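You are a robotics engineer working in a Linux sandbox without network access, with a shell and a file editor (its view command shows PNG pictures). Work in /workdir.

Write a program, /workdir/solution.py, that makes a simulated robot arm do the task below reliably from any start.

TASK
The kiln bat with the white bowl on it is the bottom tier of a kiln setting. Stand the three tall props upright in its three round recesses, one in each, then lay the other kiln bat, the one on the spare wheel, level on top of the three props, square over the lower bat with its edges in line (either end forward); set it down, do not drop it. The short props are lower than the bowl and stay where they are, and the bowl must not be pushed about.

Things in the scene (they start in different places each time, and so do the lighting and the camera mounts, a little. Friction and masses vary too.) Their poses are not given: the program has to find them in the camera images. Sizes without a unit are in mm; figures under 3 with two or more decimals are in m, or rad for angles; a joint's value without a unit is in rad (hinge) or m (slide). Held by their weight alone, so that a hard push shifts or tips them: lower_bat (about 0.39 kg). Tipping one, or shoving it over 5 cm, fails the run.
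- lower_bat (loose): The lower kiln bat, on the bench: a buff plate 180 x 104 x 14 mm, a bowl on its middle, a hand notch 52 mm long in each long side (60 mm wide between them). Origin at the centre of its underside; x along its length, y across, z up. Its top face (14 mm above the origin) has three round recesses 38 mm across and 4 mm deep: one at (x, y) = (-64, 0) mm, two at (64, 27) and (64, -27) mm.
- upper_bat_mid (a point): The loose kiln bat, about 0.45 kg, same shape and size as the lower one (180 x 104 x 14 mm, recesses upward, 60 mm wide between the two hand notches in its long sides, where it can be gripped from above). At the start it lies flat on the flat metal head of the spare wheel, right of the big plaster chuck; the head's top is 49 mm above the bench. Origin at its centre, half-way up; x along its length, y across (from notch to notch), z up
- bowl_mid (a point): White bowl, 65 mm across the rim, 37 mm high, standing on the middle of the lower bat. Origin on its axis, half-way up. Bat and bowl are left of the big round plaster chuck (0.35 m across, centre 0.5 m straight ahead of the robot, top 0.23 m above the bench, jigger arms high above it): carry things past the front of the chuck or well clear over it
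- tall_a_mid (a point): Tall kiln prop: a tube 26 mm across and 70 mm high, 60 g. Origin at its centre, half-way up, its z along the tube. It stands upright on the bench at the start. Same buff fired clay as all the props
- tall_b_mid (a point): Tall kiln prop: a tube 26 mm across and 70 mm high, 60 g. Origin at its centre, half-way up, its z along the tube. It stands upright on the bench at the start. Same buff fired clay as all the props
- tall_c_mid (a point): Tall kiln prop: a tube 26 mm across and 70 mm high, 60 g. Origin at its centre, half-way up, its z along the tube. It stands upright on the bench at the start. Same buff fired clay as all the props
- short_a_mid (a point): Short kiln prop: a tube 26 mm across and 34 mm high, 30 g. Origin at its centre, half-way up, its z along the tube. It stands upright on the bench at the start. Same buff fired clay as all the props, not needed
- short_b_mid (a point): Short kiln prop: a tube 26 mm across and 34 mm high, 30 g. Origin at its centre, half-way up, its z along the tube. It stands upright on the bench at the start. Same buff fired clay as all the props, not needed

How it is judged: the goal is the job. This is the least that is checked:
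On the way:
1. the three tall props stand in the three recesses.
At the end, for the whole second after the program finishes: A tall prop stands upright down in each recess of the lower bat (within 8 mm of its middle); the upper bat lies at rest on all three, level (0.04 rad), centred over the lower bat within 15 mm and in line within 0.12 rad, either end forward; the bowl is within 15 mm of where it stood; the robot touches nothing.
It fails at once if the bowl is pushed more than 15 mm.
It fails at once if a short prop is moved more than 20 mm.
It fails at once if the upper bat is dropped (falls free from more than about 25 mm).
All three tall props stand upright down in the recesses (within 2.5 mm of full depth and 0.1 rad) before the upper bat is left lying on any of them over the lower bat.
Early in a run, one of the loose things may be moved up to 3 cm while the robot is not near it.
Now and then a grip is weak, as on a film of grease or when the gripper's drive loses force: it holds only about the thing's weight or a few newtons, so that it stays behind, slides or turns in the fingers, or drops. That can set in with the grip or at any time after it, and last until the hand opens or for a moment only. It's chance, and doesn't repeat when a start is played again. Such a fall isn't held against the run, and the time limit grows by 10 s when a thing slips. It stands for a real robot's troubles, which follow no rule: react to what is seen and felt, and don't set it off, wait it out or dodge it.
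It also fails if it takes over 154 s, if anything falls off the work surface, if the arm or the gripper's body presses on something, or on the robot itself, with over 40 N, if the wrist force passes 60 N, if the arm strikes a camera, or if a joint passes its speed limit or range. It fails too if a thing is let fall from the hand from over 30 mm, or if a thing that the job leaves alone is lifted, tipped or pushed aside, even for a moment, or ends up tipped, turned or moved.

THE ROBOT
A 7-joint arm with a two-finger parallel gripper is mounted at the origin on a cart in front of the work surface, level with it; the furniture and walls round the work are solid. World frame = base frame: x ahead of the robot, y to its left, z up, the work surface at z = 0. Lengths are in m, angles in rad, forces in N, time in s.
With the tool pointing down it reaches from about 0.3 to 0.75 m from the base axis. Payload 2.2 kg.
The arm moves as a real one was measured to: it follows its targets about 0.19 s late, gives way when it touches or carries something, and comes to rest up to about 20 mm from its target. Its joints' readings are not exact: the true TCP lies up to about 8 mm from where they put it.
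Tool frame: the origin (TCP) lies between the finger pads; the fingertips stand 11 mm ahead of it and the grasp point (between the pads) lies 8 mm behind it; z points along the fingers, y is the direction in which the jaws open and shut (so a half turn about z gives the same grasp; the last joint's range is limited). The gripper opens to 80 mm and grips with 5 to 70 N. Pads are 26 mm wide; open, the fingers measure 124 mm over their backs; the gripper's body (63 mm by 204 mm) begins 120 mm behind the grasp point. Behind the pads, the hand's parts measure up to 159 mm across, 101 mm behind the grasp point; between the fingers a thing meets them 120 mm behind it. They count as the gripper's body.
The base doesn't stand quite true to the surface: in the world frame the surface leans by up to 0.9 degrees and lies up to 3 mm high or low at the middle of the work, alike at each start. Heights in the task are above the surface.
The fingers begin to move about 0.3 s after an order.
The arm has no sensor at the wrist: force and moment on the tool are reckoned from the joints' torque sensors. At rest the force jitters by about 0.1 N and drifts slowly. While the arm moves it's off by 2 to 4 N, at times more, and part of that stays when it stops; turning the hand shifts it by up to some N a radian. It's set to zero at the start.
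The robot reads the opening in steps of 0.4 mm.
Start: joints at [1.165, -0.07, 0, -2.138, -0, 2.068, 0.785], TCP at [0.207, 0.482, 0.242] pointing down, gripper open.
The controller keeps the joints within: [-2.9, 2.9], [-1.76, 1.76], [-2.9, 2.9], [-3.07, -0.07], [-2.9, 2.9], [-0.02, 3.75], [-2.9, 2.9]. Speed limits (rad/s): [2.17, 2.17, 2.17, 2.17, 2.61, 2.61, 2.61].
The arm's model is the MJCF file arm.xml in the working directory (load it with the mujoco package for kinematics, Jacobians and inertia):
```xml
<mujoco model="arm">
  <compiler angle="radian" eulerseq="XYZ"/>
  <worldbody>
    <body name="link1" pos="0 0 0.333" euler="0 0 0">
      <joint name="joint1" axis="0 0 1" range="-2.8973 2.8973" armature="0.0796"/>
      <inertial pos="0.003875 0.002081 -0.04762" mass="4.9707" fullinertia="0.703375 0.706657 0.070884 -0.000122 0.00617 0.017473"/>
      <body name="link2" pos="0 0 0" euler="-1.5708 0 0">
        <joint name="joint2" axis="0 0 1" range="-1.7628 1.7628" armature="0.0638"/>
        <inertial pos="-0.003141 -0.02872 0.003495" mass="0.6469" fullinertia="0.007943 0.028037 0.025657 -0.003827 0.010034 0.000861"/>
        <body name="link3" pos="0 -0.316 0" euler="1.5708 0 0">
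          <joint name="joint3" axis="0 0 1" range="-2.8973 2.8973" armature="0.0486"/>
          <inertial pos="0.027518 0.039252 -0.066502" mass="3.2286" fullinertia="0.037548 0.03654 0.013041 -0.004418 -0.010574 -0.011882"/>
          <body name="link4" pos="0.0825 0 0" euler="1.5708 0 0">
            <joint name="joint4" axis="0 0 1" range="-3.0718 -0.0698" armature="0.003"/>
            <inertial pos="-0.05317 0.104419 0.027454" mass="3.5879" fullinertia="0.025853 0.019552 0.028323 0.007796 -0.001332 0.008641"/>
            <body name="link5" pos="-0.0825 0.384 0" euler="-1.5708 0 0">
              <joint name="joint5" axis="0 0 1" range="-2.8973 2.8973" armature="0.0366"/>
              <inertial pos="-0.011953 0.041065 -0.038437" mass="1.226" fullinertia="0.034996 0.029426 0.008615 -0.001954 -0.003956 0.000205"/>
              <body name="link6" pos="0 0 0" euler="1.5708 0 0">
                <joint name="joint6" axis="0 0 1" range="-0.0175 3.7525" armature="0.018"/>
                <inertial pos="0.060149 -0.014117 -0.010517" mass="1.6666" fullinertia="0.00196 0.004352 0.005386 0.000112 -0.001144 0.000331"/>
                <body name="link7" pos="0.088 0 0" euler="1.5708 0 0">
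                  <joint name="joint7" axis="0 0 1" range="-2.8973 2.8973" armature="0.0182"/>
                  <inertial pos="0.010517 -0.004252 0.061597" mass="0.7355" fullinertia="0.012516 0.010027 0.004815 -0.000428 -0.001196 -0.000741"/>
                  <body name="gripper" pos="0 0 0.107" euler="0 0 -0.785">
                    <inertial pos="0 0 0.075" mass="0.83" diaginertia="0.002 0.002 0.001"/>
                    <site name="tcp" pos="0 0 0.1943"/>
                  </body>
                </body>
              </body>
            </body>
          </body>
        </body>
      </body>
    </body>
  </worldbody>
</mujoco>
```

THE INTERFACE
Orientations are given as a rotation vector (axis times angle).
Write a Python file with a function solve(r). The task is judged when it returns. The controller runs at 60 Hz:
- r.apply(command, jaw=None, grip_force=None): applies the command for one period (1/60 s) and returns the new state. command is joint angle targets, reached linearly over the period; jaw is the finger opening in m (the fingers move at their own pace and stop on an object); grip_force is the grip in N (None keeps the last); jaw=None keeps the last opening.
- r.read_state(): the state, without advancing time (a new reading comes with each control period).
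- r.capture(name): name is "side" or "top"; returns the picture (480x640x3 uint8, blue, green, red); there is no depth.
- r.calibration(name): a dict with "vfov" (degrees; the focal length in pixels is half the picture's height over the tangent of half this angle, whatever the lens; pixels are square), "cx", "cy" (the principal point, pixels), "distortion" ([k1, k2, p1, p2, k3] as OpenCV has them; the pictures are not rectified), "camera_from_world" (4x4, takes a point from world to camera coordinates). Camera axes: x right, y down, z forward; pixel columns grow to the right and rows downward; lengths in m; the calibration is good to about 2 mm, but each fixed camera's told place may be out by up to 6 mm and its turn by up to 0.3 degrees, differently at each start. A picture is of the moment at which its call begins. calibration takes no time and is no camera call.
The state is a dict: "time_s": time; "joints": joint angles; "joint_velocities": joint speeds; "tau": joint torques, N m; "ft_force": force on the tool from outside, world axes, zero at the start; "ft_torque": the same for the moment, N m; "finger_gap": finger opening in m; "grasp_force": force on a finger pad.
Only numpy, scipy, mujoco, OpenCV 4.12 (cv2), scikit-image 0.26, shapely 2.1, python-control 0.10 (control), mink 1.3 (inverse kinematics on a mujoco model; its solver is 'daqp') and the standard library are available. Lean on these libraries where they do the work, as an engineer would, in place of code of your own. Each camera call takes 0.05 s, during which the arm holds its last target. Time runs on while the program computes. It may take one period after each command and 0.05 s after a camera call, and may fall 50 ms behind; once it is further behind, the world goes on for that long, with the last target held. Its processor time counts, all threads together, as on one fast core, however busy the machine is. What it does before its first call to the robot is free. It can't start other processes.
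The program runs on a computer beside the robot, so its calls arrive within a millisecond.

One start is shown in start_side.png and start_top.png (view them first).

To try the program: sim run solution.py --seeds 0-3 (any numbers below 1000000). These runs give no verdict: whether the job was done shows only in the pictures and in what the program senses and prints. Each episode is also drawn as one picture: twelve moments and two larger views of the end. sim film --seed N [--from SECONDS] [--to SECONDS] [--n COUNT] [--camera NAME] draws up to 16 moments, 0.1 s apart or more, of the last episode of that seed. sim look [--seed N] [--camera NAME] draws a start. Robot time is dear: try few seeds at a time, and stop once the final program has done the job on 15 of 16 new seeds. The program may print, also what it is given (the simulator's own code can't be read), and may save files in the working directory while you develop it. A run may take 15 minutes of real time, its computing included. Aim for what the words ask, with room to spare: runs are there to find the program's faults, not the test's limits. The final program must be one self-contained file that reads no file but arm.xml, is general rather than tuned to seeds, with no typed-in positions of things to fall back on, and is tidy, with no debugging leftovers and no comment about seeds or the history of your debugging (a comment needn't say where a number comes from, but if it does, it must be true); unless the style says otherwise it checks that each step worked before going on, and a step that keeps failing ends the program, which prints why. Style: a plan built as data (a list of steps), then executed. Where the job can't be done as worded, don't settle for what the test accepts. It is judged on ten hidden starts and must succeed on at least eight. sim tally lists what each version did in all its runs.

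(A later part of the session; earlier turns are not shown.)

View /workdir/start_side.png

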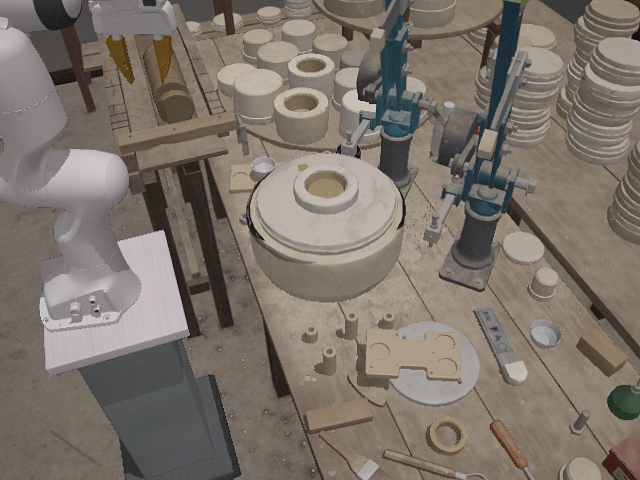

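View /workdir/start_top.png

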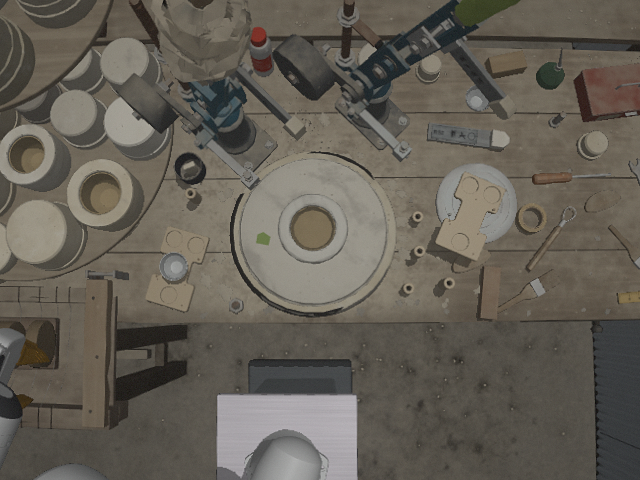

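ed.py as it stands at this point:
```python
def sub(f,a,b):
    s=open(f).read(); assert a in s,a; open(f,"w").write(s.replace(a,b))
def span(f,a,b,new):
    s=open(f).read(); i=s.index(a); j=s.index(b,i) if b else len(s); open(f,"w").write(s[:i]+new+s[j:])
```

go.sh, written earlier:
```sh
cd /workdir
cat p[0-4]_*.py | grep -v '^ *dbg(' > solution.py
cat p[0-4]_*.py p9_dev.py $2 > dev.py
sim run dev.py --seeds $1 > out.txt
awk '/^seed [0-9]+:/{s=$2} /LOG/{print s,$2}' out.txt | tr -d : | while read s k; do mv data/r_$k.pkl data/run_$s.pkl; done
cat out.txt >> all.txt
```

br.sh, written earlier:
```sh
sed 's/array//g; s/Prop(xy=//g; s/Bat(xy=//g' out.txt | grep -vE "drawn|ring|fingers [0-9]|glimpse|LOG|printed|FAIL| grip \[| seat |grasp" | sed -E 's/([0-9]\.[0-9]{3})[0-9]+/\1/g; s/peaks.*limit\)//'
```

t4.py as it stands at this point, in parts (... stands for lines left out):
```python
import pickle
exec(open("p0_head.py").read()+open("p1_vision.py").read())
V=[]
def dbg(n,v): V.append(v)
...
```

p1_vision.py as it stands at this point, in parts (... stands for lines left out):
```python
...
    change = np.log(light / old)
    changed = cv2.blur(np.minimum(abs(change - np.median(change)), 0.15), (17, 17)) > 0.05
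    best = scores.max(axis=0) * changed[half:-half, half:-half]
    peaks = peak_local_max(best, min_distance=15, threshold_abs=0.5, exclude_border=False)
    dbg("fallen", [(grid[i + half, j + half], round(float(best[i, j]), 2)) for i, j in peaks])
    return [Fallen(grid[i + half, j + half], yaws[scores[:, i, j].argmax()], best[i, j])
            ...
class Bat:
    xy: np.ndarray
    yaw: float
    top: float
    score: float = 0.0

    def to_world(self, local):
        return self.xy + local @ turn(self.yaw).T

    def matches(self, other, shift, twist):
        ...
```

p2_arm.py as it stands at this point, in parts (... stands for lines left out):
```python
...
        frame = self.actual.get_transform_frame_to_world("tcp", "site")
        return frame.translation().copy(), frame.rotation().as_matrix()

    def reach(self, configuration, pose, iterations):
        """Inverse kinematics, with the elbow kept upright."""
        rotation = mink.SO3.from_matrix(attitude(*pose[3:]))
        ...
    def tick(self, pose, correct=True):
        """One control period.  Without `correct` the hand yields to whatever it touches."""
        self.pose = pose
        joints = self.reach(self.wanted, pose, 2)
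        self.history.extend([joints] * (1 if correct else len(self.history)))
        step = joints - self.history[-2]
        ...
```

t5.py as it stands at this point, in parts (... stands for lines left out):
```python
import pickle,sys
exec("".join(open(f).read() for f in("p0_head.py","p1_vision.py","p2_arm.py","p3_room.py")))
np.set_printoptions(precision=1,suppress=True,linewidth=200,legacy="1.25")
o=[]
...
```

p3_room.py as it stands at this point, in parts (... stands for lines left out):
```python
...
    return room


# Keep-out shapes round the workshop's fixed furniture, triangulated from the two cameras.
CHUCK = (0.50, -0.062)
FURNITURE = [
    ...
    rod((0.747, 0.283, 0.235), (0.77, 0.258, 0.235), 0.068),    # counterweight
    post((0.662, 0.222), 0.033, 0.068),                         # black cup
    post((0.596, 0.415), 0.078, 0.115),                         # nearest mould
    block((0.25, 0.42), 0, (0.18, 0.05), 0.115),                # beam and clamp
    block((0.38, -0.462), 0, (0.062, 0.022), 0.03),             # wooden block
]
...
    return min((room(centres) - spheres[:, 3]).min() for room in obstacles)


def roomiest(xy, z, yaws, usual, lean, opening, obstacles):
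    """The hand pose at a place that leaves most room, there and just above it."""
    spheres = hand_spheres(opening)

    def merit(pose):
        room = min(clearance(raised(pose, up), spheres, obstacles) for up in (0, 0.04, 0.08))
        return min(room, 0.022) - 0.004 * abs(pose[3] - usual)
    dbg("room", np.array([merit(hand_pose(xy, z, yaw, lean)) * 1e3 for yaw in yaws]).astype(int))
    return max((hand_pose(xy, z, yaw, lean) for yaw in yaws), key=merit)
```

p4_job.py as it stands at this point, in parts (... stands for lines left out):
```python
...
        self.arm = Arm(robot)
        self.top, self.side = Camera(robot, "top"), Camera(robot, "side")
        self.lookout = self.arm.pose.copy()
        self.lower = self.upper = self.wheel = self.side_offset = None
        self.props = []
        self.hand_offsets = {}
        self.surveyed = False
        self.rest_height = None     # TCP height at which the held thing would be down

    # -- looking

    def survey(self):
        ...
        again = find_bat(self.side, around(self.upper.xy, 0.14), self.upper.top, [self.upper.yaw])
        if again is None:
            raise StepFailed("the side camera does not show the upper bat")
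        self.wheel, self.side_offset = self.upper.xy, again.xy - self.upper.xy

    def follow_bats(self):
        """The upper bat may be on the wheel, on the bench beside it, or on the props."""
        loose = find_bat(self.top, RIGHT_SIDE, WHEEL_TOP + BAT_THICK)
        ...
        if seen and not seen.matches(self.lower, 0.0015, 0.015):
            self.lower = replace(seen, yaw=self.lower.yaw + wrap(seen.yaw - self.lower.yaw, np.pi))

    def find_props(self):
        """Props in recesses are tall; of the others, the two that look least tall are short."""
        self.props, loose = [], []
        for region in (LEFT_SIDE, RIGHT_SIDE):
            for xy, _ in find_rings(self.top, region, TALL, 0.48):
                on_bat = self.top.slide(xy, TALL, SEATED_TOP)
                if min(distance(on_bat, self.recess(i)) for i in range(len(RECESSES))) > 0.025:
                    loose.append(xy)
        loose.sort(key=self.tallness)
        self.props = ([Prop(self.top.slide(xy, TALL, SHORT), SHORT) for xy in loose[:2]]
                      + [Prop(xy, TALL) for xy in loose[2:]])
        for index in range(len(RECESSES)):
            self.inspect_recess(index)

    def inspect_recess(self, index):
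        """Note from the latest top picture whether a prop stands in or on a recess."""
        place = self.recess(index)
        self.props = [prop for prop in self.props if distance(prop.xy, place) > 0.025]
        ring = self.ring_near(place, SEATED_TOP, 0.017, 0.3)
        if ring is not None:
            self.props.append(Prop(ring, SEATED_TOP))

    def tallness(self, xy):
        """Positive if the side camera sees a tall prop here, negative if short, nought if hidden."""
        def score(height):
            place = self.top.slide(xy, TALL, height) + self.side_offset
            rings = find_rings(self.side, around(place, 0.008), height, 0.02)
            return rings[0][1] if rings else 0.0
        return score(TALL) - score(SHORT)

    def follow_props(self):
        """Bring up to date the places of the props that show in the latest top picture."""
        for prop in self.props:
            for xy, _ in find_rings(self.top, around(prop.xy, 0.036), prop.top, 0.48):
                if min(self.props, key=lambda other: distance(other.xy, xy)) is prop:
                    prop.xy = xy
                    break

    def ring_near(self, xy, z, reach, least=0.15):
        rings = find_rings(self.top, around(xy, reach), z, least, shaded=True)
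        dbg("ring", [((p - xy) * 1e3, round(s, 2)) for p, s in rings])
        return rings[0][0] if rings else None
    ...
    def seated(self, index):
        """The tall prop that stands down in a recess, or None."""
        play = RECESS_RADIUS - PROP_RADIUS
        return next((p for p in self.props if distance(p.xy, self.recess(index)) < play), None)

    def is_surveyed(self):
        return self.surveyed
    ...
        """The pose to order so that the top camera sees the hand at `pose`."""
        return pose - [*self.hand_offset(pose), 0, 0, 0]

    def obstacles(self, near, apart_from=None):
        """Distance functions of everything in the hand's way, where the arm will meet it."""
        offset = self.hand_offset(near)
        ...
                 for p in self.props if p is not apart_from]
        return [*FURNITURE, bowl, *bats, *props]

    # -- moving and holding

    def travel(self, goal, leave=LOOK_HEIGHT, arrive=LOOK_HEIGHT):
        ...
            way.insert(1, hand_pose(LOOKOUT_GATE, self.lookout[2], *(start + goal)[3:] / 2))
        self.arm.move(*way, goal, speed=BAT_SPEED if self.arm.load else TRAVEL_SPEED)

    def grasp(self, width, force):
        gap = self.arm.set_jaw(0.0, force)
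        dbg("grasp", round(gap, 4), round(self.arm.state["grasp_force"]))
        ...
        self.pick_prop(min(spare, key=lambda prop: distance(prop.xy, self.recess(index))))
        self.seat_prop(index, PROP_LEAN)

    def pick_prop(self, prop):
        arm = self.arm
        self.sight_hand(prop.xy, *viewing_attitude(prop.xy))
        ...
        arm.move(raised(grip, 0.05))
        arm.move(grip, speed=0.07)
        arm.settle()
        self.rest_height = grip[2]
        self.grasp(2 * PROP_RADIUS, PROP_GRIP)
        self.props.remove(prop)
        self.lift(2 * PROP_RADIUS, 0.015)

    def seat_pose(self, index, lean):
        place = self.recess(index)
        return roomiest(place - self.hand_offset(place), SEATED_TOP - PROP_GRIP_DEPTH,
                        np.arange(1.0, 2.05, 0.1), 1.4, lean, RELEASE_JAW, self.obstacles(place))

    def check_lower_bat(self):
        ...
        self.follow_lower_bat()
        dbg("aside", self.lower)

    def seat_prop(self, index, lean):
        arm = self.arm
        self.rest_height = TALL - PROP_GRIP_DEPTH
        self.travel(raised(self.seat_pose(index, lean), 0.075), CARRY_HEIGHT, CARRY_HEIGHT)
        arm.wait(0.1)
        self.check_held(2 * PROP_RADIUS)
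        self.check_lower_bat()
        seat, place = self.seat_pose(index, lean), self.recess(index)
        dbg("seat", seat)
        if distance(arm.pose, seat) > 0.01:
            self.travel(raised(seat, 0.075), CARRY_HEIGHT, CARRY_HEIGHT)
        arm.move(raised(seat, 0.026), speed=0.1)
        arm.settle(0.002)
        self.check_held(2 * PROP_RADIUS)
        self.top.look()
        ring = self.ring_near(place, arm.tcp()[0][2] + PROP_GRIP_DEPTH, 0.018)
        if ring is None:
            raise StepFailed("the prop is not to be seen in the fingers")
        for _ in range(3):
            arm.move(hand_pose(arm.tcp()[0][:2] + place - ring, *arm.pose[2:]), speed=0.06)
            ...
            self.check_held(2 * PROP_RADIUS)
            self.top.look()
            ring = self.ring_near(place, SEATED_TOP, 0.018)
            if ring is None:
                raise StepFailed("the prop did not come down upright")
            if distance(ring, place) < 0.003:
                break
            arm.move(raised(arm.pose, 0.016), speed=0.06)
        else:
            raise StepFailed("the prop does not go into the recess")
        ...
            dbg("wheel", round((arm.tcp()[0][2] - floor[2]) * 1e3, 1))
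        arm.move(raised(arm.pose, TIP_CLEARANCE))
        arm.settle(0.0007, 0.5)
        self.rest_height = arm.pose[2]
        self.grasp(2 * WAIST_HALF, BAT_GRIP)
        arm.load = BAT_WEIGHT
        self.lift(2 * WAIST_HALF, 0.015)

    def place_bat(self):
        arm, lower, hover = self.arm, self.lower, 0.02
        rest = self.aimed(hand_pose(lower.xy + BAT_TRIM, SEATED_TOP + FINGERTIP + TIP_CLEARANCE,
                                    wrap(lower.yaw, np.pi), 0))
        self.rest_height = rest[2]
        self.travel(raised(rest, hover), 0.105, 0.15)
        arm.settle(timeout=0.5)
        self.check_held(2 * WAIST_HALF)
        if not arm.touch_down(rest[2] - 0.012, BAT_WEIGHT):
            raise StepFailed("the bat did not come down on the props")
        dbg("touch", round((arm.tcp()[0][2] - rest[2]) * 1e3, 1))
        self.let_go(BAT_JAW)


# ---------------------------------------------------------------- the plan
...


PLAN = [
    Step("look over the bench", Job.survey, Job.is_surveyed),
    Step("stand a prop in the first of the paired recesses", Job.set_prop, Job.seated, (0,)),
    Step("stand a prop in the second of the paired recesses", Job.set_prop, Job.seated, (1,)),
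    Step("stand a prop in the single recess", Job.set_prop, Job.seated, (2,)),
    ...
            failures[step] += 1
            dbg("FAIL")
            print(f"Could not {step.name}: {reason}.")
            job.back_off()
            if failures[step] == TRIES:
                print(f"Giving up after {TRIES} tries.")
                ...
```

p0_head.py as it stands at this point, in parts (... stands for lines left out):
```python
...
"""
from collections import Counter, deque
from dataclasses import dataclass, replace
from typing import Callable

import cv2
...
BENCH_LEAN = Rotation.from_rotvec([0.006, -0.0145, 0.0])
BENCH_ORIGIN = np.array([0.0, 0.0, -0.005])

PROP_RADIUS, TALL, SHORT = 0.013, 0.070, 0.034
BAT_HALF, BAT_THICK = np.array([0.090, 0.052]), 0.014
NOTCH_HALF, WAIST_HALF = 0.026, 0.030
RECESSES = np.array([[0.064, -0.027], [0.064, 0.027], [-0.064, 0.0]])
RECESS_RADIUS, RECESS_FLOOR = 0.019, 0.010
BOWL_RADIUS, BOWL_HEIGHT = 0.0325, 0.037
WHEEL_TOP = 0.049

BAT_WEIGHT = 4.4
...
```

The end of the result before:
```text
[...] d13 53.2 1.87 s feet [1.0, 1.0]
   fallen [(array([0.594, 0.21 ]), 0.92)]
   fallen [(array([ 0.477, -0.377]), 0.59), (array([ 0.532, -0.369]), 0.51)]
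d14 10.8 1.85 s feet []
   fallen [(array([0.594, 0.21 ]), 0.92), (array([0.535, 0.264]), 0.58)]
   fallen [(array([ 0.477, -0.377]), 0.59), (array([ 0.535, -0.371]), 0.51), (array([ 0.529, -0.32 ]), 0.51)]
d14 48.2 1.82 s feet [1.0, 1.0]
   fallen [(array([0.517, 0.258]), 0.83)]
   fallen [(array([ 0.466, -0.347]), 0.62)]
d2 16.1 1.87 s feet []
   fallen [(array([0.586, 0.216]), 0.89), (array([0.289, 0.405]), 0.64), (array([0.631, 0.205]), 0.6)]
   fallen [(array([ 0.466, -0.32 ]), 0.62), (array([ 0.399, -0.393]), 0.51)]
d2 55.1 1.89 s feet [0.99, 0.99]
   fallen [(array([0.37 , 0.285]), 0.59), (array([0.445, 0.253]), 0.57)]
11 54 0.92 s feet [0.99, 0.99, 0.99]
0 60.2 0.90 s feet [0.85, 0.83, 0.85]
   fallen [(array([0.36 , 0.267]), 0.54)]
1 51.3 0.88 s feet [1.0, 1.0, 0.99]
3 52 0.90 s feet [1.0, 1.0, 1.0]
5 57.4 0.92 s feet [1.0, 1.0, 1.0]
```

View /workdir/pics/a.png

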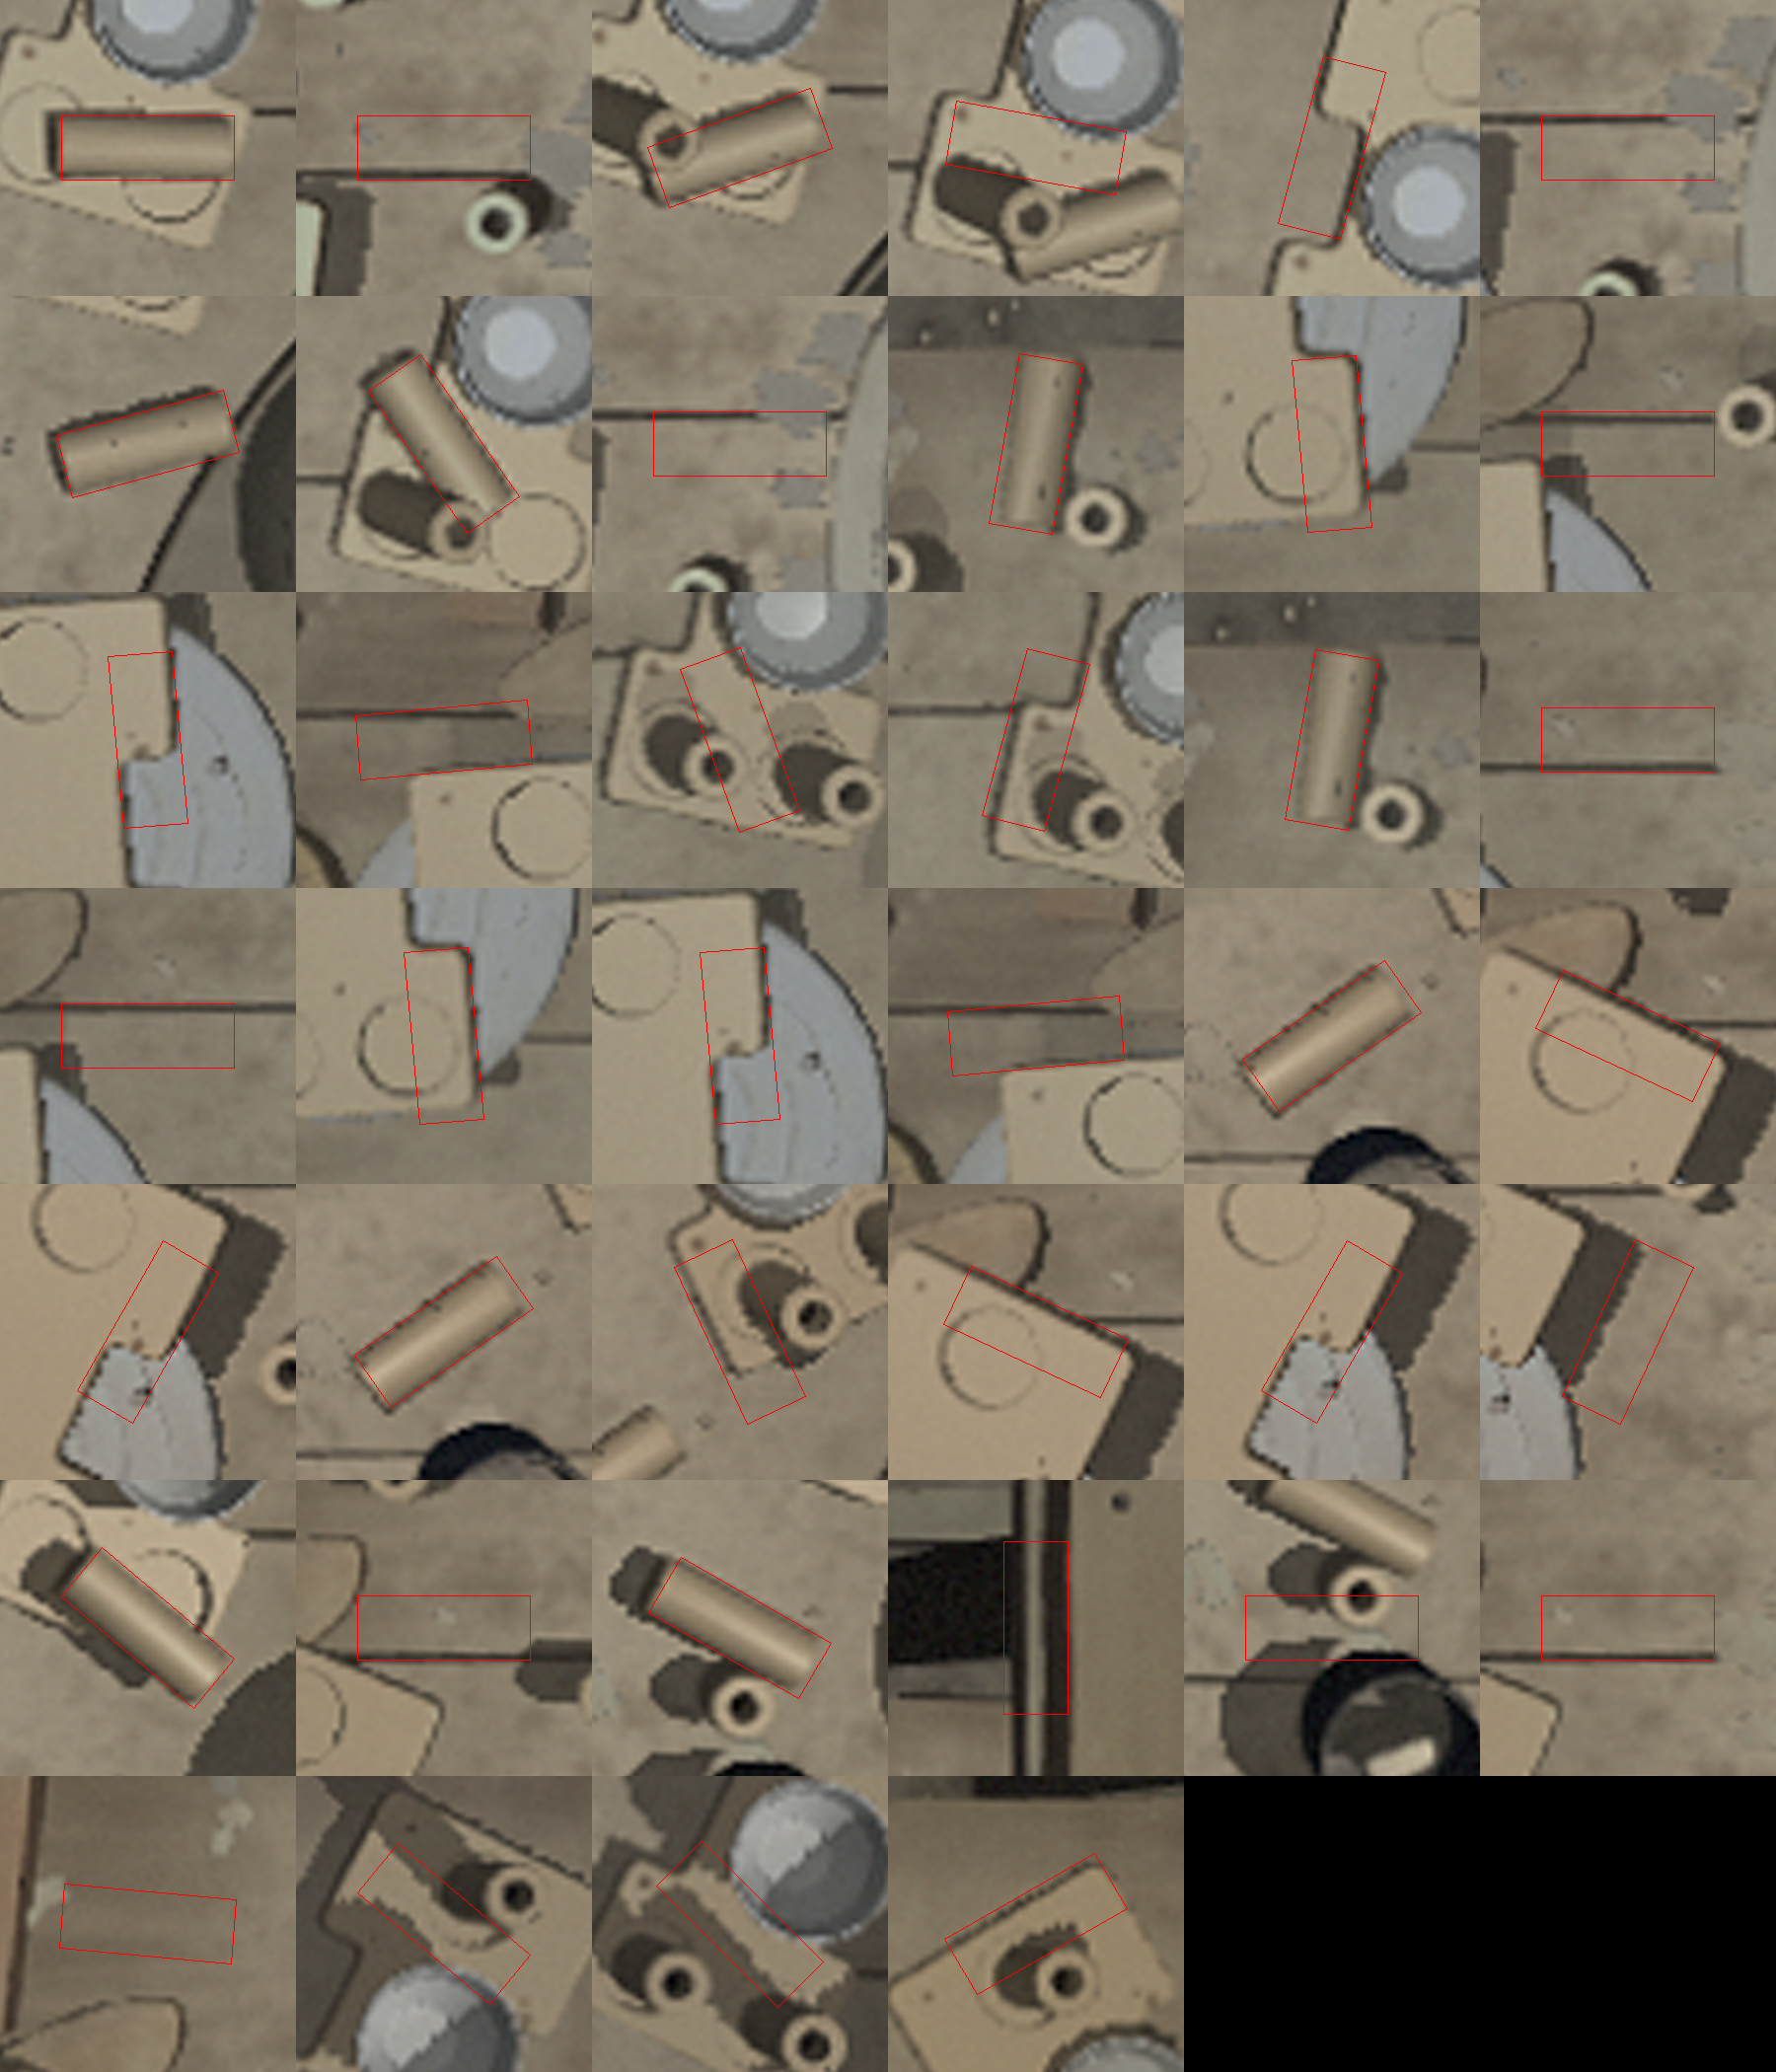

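```bash
cd /workdir; python - <<'E'
from ed import *
sub("p1_vision.py","threshold_abs=0.5,","threshold_abs=0.67,")
span("p2_arm.py","    def reach(","    def tick(",'''    def reach(self, configuration, pose, iterations, stride=0.2):
        """Inverse kinematics with the elbow upright; no joint turns over `stride` an iteration."""
        rotation = mink.SO3.from_matrix(attitude(*pose[3:]))
        self.hand_task.set_target(mink.SE3.from_rotation_and_translation(rotation, pose[:3]))
        for _ in range(iterations):
            change = mink.solve_ik(configuration, [self.hand_task, self.elbow_task], 1.0, "daqp",
                                   damping=1e-6, limits=self.limits)
            configuration.integrate_inplace(change, 1 / max(1.0, abs(change / stride).max()))
        return configuration.q

    def can_reach(self, poses, obstacles):
        """Whether the joints allow these poses in turn, with room for the wrist."""
        trial = mink.Configuration(self.model, self.wanted.q)
        for pose in np.linspace(self.pose, poses[0], 15):
            self.reach(trial, pose, 3)
        for pose in poses:
            self.reach(trial, pose, 6)
            wrist = trial.data.body("link6").xpos[None]
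            if (np.linalg.norm(self.hand_task.compute_error(trial)) > 0.01
                    or np.linalg.norm(wrist[0, :2]) < 0.24
                    or min(room(wrist)[0] for room in obstacles) < 0.09):
                return False
        return True

''')
sub("p2_arm.py","self.reach(self.wanted, pose, 2)","self.reach(self.wanted, pose, 2, self.TOP_SPEED * DT / 2)")
sub("p2_arm.py","    DELAY = 5\n","    DELAY = 5\n    TOP_SPEED = 0.75 * np.array([2.17] * 4 + [2.61] * 3)\n")
sub("p3_room.py","    block((0.25, 0.42)","    post((0.757, 0.598), 0.33, 0.04),                           # board under the moulds\n    post((0.345, 0.112), 0.02, 0.02),                           # nut\n    block((0.25, 0.42)")
span("p3_room.py","def roomiest",None,'''def roomiest(xy, z, yaws, usual, lean, opening, obstacles):
    """The hand pose at a place that leaves most room, there and just above it."""
    spheres = hand_spheres(opening)

    def merit(pose):
        room = min(clearance(raised(pose, up), spheres, obstacles) for up in (0, 0.04, 0.08))
        return min(room, 0.022) - 0.004 * abs(pose[3] - usual)
    return max((hand_pose(xy, z, yaw, lean) for yaw in yaws), key=merit)


def parking_pose(lean, obstacles):
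    """The hand pose that stands a prop on the freest patch of the bench's left side."""
    spheres = hand_spheres(PROP_JAW)

    def merit(pose):
        foot = at_height([pose[:2]], 0.01)
        return min(min(room(foot)[0] for room in obstacles) - PROP_RADIUS,
                   1.5 * clearance(pose, spheres, obstacles))
    return max((hand_pose((x, y), TALL - PROP_GRIP_DEPTH, yaw, lean)
                for x in np.arange(0.38, 0.59, 0.02) for y in np.arange(0.14, 0.27, 0.02)
                for yaw in (1.6, 2.3)), key=merit)


''')
J="p4_job.py"
sub(J,"    top: float\n\n\nclass Job","    top: float\n    plumb: bool = True\n\n\nclass Job")
span(J,"        self.lower = self.upper = self.wheel","    # -- looking",'''        self.lower = self.upper = self.wheel = self.side_offset = self.first_picture = None
        self.props, self.fallen = [], []
        self.hand_offsets = {}
        self.surveyed = False
        self.grip_pose = self.grip_gap = None

''')
sub(J,"again.xy - self.upper.xy\n","again.xy - self.upper.xy\n        self.first_picture = self.top.picture\n")
span(J,"    def find_props","    def tallness",'''    def find_props(self):
        """Two props are short: those known to be, or at first the two that look least tall."""
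        shorts, loose = [prop.xy for prop in self.props if prop.top == SHORT], []
        for region in (LEFT_SIDE, RIGHT_SIDE):
            for xy, _ in find_rings(self.top, region, TALL, 0.48):
                on_bat = self.top.slide(xy, TALL, SEATED_TOP)
                if min(distance(on_bat, self.recess(i)) for i in range(len(RECESSES))) > 0.025:
                    loose.append(xy)
        if shorts:
            loose.sort(key=lambda xy: min(distance(xy, short) for short in shorts))
        elif len(loose) == PROP_COUNT:
            loose.sort(key=self.tallness)
        else:
            raise StepFailed(f"{len(loose)} props are seen, not {PROP_COUNT}")
        self.props = ([Prop(self.top.slide(xy, TALL, SHORT), SHORT) for xy in loose[:2]]
                      + [Prop(xy, TALL) for xy in loose[2:]])
        for index in range(len(RECESSES)):
            self.inspect_recess(index)
        self.find_missing_props(PROP_COUNT - len(self.props))

    def find_missing_props(self, count):
        found = [fallen for region in (LEFT_SIDE, RIGHT_SIDE) if count > 0
                 for fallen in find_fallen(self.top, self.first_picture, region)]
        self.fallen = sorted(found, key=lambda fallen: -fallen.score)[:count]
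        for fallen in self.fallen:
            middle = at_height([fallen.xy], 0.0)
            fallen.floor = max([0.0] + [top for room, top in self.platforms() if room(middle)[0] < 0])
            fallen.xy = self.top.slide(fallen.xy, PROP_RADIUS, PROP_RADIUS + fallen.floor)

    def inspect_recess(self, index):
        """Note from the latest top picture whether a prop stands in or on a recess."""
        place = self.recess(index)
        self.props = [prop for prop in self.props if distance(prop.xy, place) > 0.025]
        ring = self.ring_near(place, SEATED_TOP, 0.017, 0.3)
        if ring is not None:
            plumb = foot_contrast(self.top, ring, BAT_THICK) > 0.45
            dbg("foot", np.round((ring - place) * 1e3, 1), round(float(foot_contrast(self.top, ring, BAT_THICK)), 2))
            self.props.append(Prop(ring, SEATED_TOP, plumb))

''')
sub(J,"        return next((p for p in self.props if distance(p.xy, self.recess(index)) < play), None)\n",'''        return next((prop for prop in self.props
                     if prop.plumb and distance(prop.xy, self.recess(index)) < play), None)

    def hand_is_free(self):
        return self.arm.jaw > 0

    def none_to_stand_up(self):
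        return self.way_to_fallen() is None
''')
span(J,"    def obstacles(","    # -- moving",'''    def platforms(self):
        """The flat things on the bench, as (distance function, height)."""
        bats = [(block(b.xy, b.yaw, BAT_HALF, b.top), b.top) for b in (self.lower, self.upper)]
        return [*bats, (post(self.wheel, WHEEL_RADIUS, WHEEL_TOP), WHEEL_TOP)]

    def obstacles(self, near, apart_from=None):
        """Distance functions of everything in the hand's way, where the arm will meet it."""
        offset = at_height(self.hand_offset(near), 0.0)
        seen = [room for room, _ in self.platforms()]
        seen += [post(self.lower.xy, BOWL_RADIUS, BAT_THICK + BOWL_HEIGHT + 0.005)]
        seen += [post(p.xy, PROP_RADIUS, p.top + 0.005) for p in self.props if p is not apart_from]
        seen += [fallen_shape(f) for f in self.fallen if f is not apart_from]
        return [*FURNITURE, lambda points: np.min([room(points + offset) for room in seen], axis=0)]

''')
sub("p3_room.py","# Keep-out shapes",'''def fallen_shape(prop):
    return block(prop.xy, prop.yaw, (TALL / 2, PROP_RADIUS), prop.floor + 2 * PROP_RADIUS)


# Keep-out shapes''')
sub("p0_head.py","WHEEL_TOP = 0.049","WHEEL_RADIUS, WHEEL_TOP = 0.085, 0.049")
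sub("p0_head.py","PROP_RADIUS, TALL, SHORT = 0.013","PROP_COUNT, PROP_RADIUS, TALL, SHORT = 5, 0.013")
span(J,"    def grasp(","    def pick_prop",'''    def take(self, width, force):
        """Grip and lift a little, and make sure that the thing has come along in a sound grip."""
        arm = self.arm
        self.grip_pose, self.grip_gap = arm.pose, arm.set_jaw(0.0, force)
        dbg("grasp", round(self.grip_gap, 4), round(arm.state["grasp_force"]))
        if not width - 0.011 < self.grip_gap < width + 0.003:
            raise StepFailed(f"the fingers closed to {self.grip_gap * 1000:.0f} mm "
                             f"on a thing {width * 1000:.0f} mm wide")
        arm.load = BAT_WEIGHT if width > PROP_JAW else 0.0
        arm.move(raised(arm.pose, 0.015), speed=0.06)
        self.check_held()
        if arm.state["grasp_force"] < force / 2:
            raise StepFailed("the grip has lost its force")

    def check_held(self, give=0.0035):
        """The fingers close further as a thing slides to their tips, and fully once it is gone."""
        if self.arm.state["finger_gap"] < self.grip_gap - give:
            raise StepFailed("it slipped in the fingers")

    def let_go(self, opening):
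        self.arm.load = 0.0
        self.arm.set_jaw(opening)
        self.arm.move(raised(self.arm.pose, 0.045), speed=0.1)

    def free_hand(self):
        """Set down whatever is held: where it came from, or a carried prop on a free patch."""
        arm, place = self.arm, self.grip_pose
        gap = arm.state["finger_gap"]
        if gap < 0.006:
            arm.load = 0.0
            arm.move(raised(arm.pose, max(LOOK_HEIGHT - arm.pose[2], 0)), speed=0.1)
            arm.jaw = PROP_JAW
            return
        if distance(arm.pose, place) > 0.005:
            if gap < PROP_JAW:
                self.park_prop(arm.pose[4])
                return
            self.travel(raised(place, 0.03), 0.15, 0.105)
        if arm.pose[2] > place[2]:
            arm.touch_down(place[2] - 0.002, 2.5)
        self.let_go(PROP_JAW if gap < PROP_JAW else BAT_JAW)

    # -- props

    def park_prop(self, lean):
        """Stand the held prop on the flat bench, where it settles plumb for a fresh grip."""
        place = parking_pose(lean, self.obstacles(self.lower.xy))
        dbg("park", place)
        self.surveyed = False
        self.travel(raised(place, 0.055), CARRY_HEIGHT + 0.015, CARRY_HEIGHT + 0.015)
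        self.arm.touch_down(place[2] - 0.022, 2.5)
        dbg("parked", round((self.arm.tcp()[0][2] - place[2]) * 1e3, 1))
        self.arm.set_jaw(2 * PROP_RADIUS + 0.003)
        self.let_go(PROP_JAW)

    def way_to_fallen(self):
        """A fallen prop and the poses that lead to a grip on it, or None.

        The wrist leans over one end, so that a quarter turn about the jaws' axis stands it up.
        """
        spheres, options = hand_spheres(RELEASE_JAW), []
        for prop, end, lean, inset in product(self.fallen, (0, np.pi), (0.65, 0.8, 0.95, 1.1),
                                              (0.018, 0.03)):
            obstacles = self.obstacles(prop.xy, prop)
            easiest = np.arctan2(prop.xy[1], prop.xy[0]) + np.pi / 4
            yaw = easiest + wrap(prop.yaw + end - easiest)
            xy = prop.xy - turn(yaw) @ [TALL / 2 - inset, 0]
            grip = self.aimed(hand_pose(xy, prop.floor + 0.021, yaw, -lean))
            way = [*np.linspace(hand_pose(grip, 0.15, yaw, 0), hand_pose(grip, 0.13, yaw, -lean), 4),
                   raised(grip, 0.05), raised(grip, 0.02), grip]
            room = min(clearance(pose, spheres, obstacles) for pose in way)
            dbg("opt", round(yaw, 2), lean, inset, round(room * 1e3))
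            if room > -0.004:
                options.append((min(room, 0.008) - 0.01 * abs(lean - 0.9), prop, way, obstacles))
        options.sort(key=lambda option: -option[0])
        return next(((prop, way) for _, prop, way, obstacles in options
                     if self.arm.can_reach(way, obstacles)), None)

    def stand_up_prop(self):
        arm = self.arm
        prop, way = self.way_to_fallen()
        if not any(on_left(place) == on_left(prop.xy) for place in self.hand_offsets):
            self.sight_hand(prop.xy, *viewing_attitude(prop.xy))
            prop, way = self.way_to_fallen() or (prop, way)
        dbg("lying", prop, way[-1])
        arm.jaw = RELEASE_JAW
        self.travel(way[0], way[0][2])
        arm.move(*way[1:-1], speed=0.2)
        arm.settle()
        arm.touch_down(way[-1][2] - 0.01, 2.5)
        dbg("floor", round((arm.tcp()[0][2] - way[-1][2]) * 1e3, 1))
        arm.move(raised(arm.pose, TIP_CLEARANCE))
        self.take(2 * PROP_RADIUS, PROP_GRIP)
        self.fallen.remove(prop)
        arm.move(*way[-3::-1], speed=0.2)
        self.park_prop(np.pi / 2 + way[-1][4])
        still_down = len(self.fallen)
        self.survey()
        if len(self.fallen) > still_down:
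            raise StepFailed("it fell over again")

    def set_prop(self, index):
        place, seated = self.recess(index), [self.seated(i) for i in range(len(RECESSES))]
        spare = [prop for prop in self.props if prop.top >= TALL and prop not in seated]
        if not spare:
            raise StepFailed("a tall prop is lost, or lies where the hand cannot grip it")
        if any(fallen_shape(f)(at_height([place], 0.0))[0] < PROP_RADIUS for f in self.fallen):
            raise StepFailed("a prop that the hand cannot grip lies across the recess")
        prop = min(spare, key=lambda p: distance(p.xy, place))
        self.pick_prop(prop)
        if prop.plumb:
            self.seat_prop(index)
        else:
            self.park_prop(PROP_LEAN)

''')
sub(J,'''        self.rest_height = grip[2]
        self.grasp(2 * PROP_RADIUS, PROP_GRIP)
        self.props.remove(prop)
        self.lift(2 * PROP_RADIUS, 0.015)
''','''        self.props.remove(prop)
        self.take(2 * PROP_RADIUS, PROP_GRIP)
''')
sub(J,"index, lean)","index)")
sub(J,"np.arange(1.0, 2.05, 0.1), 1.4, lean, RELEASE_JAW, self.obstacles(place))","np.arange(1.0, 1.85, 0.1), 1.4, PROP_LEAN, RELEASE_JAW,\n                        self.obstacles(place))")
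sub(J,"        self.rest_height = TALL - PROP_GRIP_DEPTH\n","")
sub(J,"check_held(2 * PROP_RADIUS)","check_held()")
sub(J,"raised(seat, 0.026)","raised(seat, 0.036)")
sub(J,"raised(arm.pose, 0.016)","raised(arm.pose, 0.018)")
sub(J,'''            if ring is None:
                raise StepFailed("the prop did not come down upright")''','''            if ring is None or arm.pose[2] > seat[2] + 0.024:
                raise StepFailed("the prop did not come down upright on the bat")''')
sub(J,'''        self.rest_height = arm.pose[2]
        self.grasp(2 * WAIST_HALF, BAT_GRIP)
        arm.load = BAT_WEIGHT
        self.lift(2 * WAIST_HALF, 0.015)
''',"        self.take(2 * WAIST_HALF, BAT_GRIP)\n")
sub(J,"        self.rest_height = rest[2]\n","")
sub(J,"self.lower, 0.02\n","self.lower, 0.026\n")
sub(J,"check_held(2 * WAIST_HALF)","check_held(give=0.02)")
sub(J,"        self.let_go(BAT_JAW)\n",'''        if arm.pose[2] > rest[2] + 0.005:
            # It has turned or slid in the fingers: ease the grip so that it pivots onto all three.
            arm.set_jaw(0.0, 10.0)
            arm.touch_down(rest[2], BAT_WEIGHT)
            dbg("touch", round((arm.tcp()[0][2] - rest[2]) * 1e3, 1))
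        self.let_go(BAT_JAW)
''')
sub(J,'''    Step("look over the bench", Job.survey, Job.is_surveyed),
''','''    Step("free the hand", Job.free_hand, Job.hand_is_free),
    Step("look over the bench", Job.survey, Job.is_surveyed),
    Step("stand up a fallen prop", Job.stand_up_prop, Job.none_to_stand_up),
''')
sub(J,"job.back_off()","job.surveyed = False")
sub("p0_head.py","from typing","from itertools import product\nfrom typing")
E
sed -i 's/drawn|ring|/drawn| opt | ring |/' br.sh
echo '{12:{1:.35,5:.6},13:{1:1.6},14:{1:1.9},2:{1:5.0}}' > inj.txt
bash go.sh 12,13,14,2 inj.py; bash br.sh | cut -c1-330; grep drawn out.txt
```

```text
seed 12: ran (101.05 s, 1.25 s of it while the program computed)
  : {'wrist_N': 7.56, 'joint_speed': 0.64}
    0.0 survey ([0.431, 0.291]), yaw=-0.308, top=0.014, score=0.790) ([ 0.56 , -0.412]), yaw=-0.125, top=0.063, score=0.806) [([ 0.543, -0.301]), top=0.034, plumb=True), ([0.611, 0.222]), top=0.034, plumb=True), ([ 0.381, -0.276]), top=0.07, plumb=True), ([ 0.39 , -0.351]), top=0.07, plumb=True), ([ 0.466, -0.291]), top=0.07, pl
    Could not stand a prop in the first of the paired recesses: the grip has lost its force.
    14.2 survey ([0.431, 0.291]), yaw=-0.308, top=0.014, score=0.790) ([ 0.56 , -0.412]), yaw=-0.125, top=0.063, score=0.810) [([ 0.543, -0.301]), top=0.034, plumb=True), ([0.611, 0.222]), top=0.034, plumb=True), ([ 0.486, -0.282]), top=0.07, plumb=True), ([ 0.39 , -0.351]), top=0.07, plumb=True), ([ 0.381, -0.276]), top=0.07, p
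    30.9 touch 2.7
    33.0 foot [-0.1  0.3] 1.0
    48.7 touch 3.0
    50.8 foot [-0.1  1. ] 1.0
    66.5 touch 2.8
    68.6 foot [-0.3  1. ] 1.0
    72.3 foot [-0.1  0.3] 1.0
    72.3 foot [-0.1  1. ] 1.0
    72.3 foot [-0.3  0.9] 1.0
    74.5 wheel -0.6
    Could not lay the upper bat on the props: the grip has lost its force.
    81.7 foot [-0.1  0.3] 1.0
    81.7 foot [-0.1  1.1] 1.0
    81.7 foot [-0.3  0.9] 1.0
    81.7 survey ([0.431, 0.291]), yaw=-0.308, top=0.014, score=0.790) ([ 0.561, -0.41 ]), yaw=-0.137, top=0.063, score=0.865) [([ 0.543, -0.301]), top=0.034, plumb=True), ([0.611, 0.222]), top=0.034, plumb=True), ([0.484, 0.246]), top=0.08, plumb=True), ([0.501, 0.298]), top=0.08, plumb=True), ([0.37 , 0.311]), top=0.08, plumb=T
    85.9 foot [-0.1  0.3] 1.0
    85.9 foot [-0.1  1.1] 1.0
    85.9 foot [-0.2  0.9] 1.0
    88.1 wheel -0.6
    95.7 touch 0.6
    99.3 survey ([0.431, 0.291]), yaw=-0.308, top=0.014, score=0.790) ([0.431, 0.291]), yaw=-0.313, top=0.094, score=0.853) [([ 0.543, -0.301]), top=0.034, plumb=True), ([0.611, 0.222]), top=0.034, plumb=True), ([0.484, 0.246]), top=0.08, plumb=True), ([0.5  , 0.298]), top=0.08, plumb=True), ([0.37 , 0.311]), top=0.08, plumb=Tru
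    99.3 FINAL [-0.185  0.341] -0.005 0.853
    The setting is built.
seed 13: ran (62.92 s, 7.65 s of it while the program computed)
  : {'wrist_N': 3.59, 'joint_speed': 0.64}
    0.0 survey ([0.459, 0.285]), yaw=-0.215, top=0.014, score=0.777) ([ 0.566, -0.412]), yaw=0.070, top=0.063, score=0.766) [([ 0.385, -0.276]), top=0.034, plumb=True), ([0.608, 0.218]), top=0.034, plumb=True), ([ 0.556, -0.305]), top=0.07, plumb=True), ([ 0.404, -0.353]), top=0.07, plumb=True), ([ 0.471, -0.305]), top=0.07, plu
    Could not stand a prop in the first of the paired recesses: it slipped in the fingers.
    15.4 fallen []
    15.4 fallen []
    15.4 survey ([0.459, 0.285]), yaw=-0.215, top=0.014, score=0.777) ([ 0.58 , -0.433]), yaw=0.068, top=0.063, score=0.758) [([ 0.385, -0.276]), top=0.034, plumb=True), ([0.608, 0.218]), top=0.034, plumb=True), ([ 0.404, -0.352]), top=0.07, plumb=True), ([ 0.47 , -0.305]), top=0.07, plumb=True)]
    33.5 touch 2.8
    35.6 foot [-0.5  0.8] 1.0
    51.4 touch 2.6
    53.5 foot [-0.9  0.8] 1.0
    Could not stand a prop in the single recess: a tall prop is lost, or lies where the hand cannot grip it.
    55.6 foot [-0.5  0.7] 1.0
    55.6 foot [-1.   0.8] 1.0
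    55.6 fallen []
    55.6 fallen []
    55.6 survey ([0.459, 0.285]), yaw=-0.215, top=0.014, score=0.777) ([ 0.58 , -0.433]), yaw=0.068, top=0.063, score=0.760) [([ 0.385, -0.276]), top=0.034, plumb=True), ([0.608, 0.218]), top=0.034, plumb=True), ([0.515, 0.246]), top=0.08, plumb=True), ([0.526, 0.299]), top=0.08, plumb=True)]
    Could not stand a prop in the single recess: a tall prop is lost, or lies where the hand cannot grip it.
    55.6 foot [-0.5  0.7] 1.0
    55.6 foot [-1.   0.8] 1.0
    55.6 fallen []
    55.6 fallen []
    55.6 survey ([0.459, 0.285]), yaw=-0.215, top=0.014, score=0.777) ([ 0.58 , -0.433]), yaw=0.068, top=0.063, score=0.758) [([ 0.385, -0.276]), top=0.034, plumb=True), ([0.608, 0.218]), top=0.034, plumb=True), ([0.515, 0.246]), top=0.08, plumb=True), ([0.526, 0.299]), top=0.08, plumb=True)]
    Could not stand a prop in the single recess: a tall prop is lost, or lies where the hand cannot grip it.
    55.6 foot [-0.5  0.8] 1.0
    55.6 foot [-1.   0.8] 1.0
    55.6 fallen []
    55.6 fallen []
    55.6 survey ([0.459, 0.285]), yaw=-0.215, top=0.014, score=0.777) ([ 0.58 , -0.433]), yaw=0.068, top=0.063, score=0.760) [([ 0.385, -0.276]), top=0.034, plumb=True), ([0.608, 0.218]), top=0.034, plumb=True), ([0.515, 0.246]), top=0.08, plumb=True), ([0.526, 0.299]), top=0.08, plumb=True)]
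    Could not stand a prop in the single recess: a tall prop is lost, or lies where the hand cannot grip it.
    Giving up after 4 tries.
seed 14: ran (59.48 s, 8.32 s of it while the program computed)
  : {'wrist_N': 11.66, 'joint_speed': 0.71}
    0.0 survey ([0.45, 0.27]), yaw=0.446, top=0.014, score=0.728) ([ 0.552, -0.415]), yaw=-0.452, top=0.063, score=0.774) [([ 0.388, -0.268]), top=0.034, plumb=True), ([ 0.462, -0.293]), top=0.034, plumb=True), ([ 0.54 , -0.301]), top=0.07, plumb=True), ([ 0.399, -0.362]), top=0.07, plumb=True), ([0.604, 0.224]), top=0.07, plumb
    Could not stand a prop in the first of the paired recesses: it slipped in the fingers.
    11.0 fallen [(([0.637, 0.183]), 0.91)]
    11.0 fallen []
    11.0 survey ([0.45, 0.27]), yaw=0.446, top=0.014, score=0.728) ([ 0.538, -0.411]), yaw=-0.453, top=0.063, score=0.771) [([ 0.388, -0.268]), top=0.034, plumb=True), ([ 0.462, -0.293]), top=0.034, plumb=True), ([ 0.54 , -0.301]), top=0.07, plumb=True), ([ 0.399, -0.362]), top=0.07, plumb=True)]
    29.1 touch 2.8
    31.2 foot [-0.8  0.9] 1.0
    47.2 touch 2.8
    49.3 foot [-0.9  1. ] 0.97
    Could not stand a prop in the single recess: a tall prop is lost, or lies where the hand cannot grip it.
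    Could not look over the bench: something holds the arm back.
    Could not look over the bench: something holds the arm back.
    Could not look over the bench: something holds the arm back.
    51.9 foot [-0.8  0.9] 1.0
    51.9 foot [-0.8  0.9] 1.0
    51.9 fallen [(([0.637, 0.183]), 0.91)]
    51.9 fallen []
    51.9 survey ([0.45, 0.27]), yaw=0.446, top=0.014, score=0.728) ([ 0.538, -0.411]), yaw=-0.453, top=0.063, score=0.772) [([ 0.388, -0.268]), top=0.034, plumb=True), ([ 0.462, -0.293]), top=0.034, plumb=True), ([0.518, 0.274]), top=0.08, plumb=True), ([0.495, 0.323]), top=0.08, plumb=True)]
    Could not stand a prop in the single recess: a tall prop is lost, or lies where the hand cannot grip it.
    51.9 foot [-0.8  0.9] 1.0
    51.9 foot [-0.9  0.9] 1.0
    51.9 fallen [(([0.637, 0.183]), 0.91)]
    51.9 fallen []
    51.9 survey ([0.45, 0.27]), yaw=0.446, top=0.014, score=0.728) ([ 0.538, -0.411]), yaw=-0.453, top=0.063, score=0.770) [([ 0.388, -0.268]), top=0.034, plumb=True), ([ 0.462, -0.293]), top=0.034, plumb=True), ([0.518, 0.274]), top=0.08, plumb=True), ([0.495, 0.323]), top=0.08, plumb=True)]
    Could not stand a prop in the single recess: a tall prop is lost, or lies where the hand cannot grip it.
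    51.9 foot [-0.8  0.9] 1.0
    51.9 foot [-0.9  0.9] 1.0
    51.9 fallen [(([0.637, 0.183]), 0.91)]
    51.9 fallen []
    51.9 survey ([0.45, 0.27]), yaw=0.446, top=0.014, score=0.728) ([ 0.538, -0.411]), yaw=-0.453, top=0.063, score=0.769) [([ 0.388, -0.268]), top=0.034, plumb=True), ([ 0.462, -0.293]), top=0.034, plumb=True), ([0.518, 0.274]), top=0.08, plumb=True), ([0.495, 0.323]), top=0.08, plumb=True)]
    Could not stand a prop in the single recess: a tall prop is lost, or lies where the hand cannot grip it.
    Giving up after 4 tries.
seed 2: ran (23.88 s, 6.17 s of it while the program computed)
  : {'wrist_N': 2.65, 'joint_speed': 0.44}
    0.0 survey ([0.436, 0.263]), yaw=-0.402, top=0.014, score=0.802) ([ 0.554, -0.419]), yaw=-0.394, top=0.063, score=0.717) [([ 0.545, -0.306]), top=0.034, plumb=True), ([0.611, 0.215]), top=0.034, plumb=True), ([ 0.478, -0.298]), top=0.07, plumb=True), ([ 0.391, -0.274]), top=0.07, plumb=True), ([ 0.399, -0.353]), top=0.07, pl
    Could not stand a prop in the first of the paired recesses: it slipped in the fingers.
    16.2 fallen [(([0.519, 0.237]), 0.73)]
    16.2 fallen []
    16.2 survey ([0.436, 0.263]), yaw=-0.402, top=0.014, score=0.802) ([ 0.554, -0.419]), yaw=-0.395, top=0.063, score=0.714) [([ 0.545, -0.306]), top=0.034, plumb=True), ([0.611, 0.215]), top=0.034, plumb=True), ([ 0.488, -0.27 ]), top=0.07, plumb=True), ([ 0.399, -0.354]), top=0.07, plumb=True)]
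    Could not stand a prop in the first of the paired recesses: a prop that the hand cannot grip lies across the recess.
    16.2 fallen [(([0.519, 0.237]), 0.73)]
    16.2 fallen []
    16.2 survey ([0.436, 0.263]), yaw=-0.402, top=0.014, score=0.802) ([ 0.554, -0.419]), yaw=-0.395, top=0.063, score=0.718) [([ 0.545, -0.306]), top=0.034, plumb=True), ([0.611, 0.215]), top=0.034, plumb=True), ([ 0.488, -0.27 ]), top=0.07, plumb=True), ([ 0.399, -0.354]), top=0.07, plumb=True)]
    Could not stand a prop in the first of the paired recesses: a prop that the hand cannot grip lies across the recess.
    16.2 fallen [(([0.519, 0.237]), 0.73)]
    16.2 fallen []
    16.2 survey ([0.436, 0.263]), yaw=-0.402, top=0.014, score=0.802) ([ 0.554, -0.419]), yaw=-0.395, top=0.063, score=0.715) [([ 0.545, -0.306]), top=0.034, plumb=True), ([0.611, 0.215]), top=0.034, plumb=True), ([ 0.488, -0.27 ]), top=0.07, plumb=True), ([ 0.399, -0.353]), top=0.07, plumb=True)]
    Could not stand a prop in the first of the paired recesses: a prop that the hand cannot grip lies across the recess.
    Giving up after 4 tries.
4 run
seed 2 drawn, picture: /workdir/pics/film_39_2.png
seed 12 drawn, picture: /workdir/pics/film_39_12.png
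seed 13 drawn, picture: /workdir/pics/film_39_13.png
seed 14 drawn, picture: /workdir/pics/film_39_14.png
```

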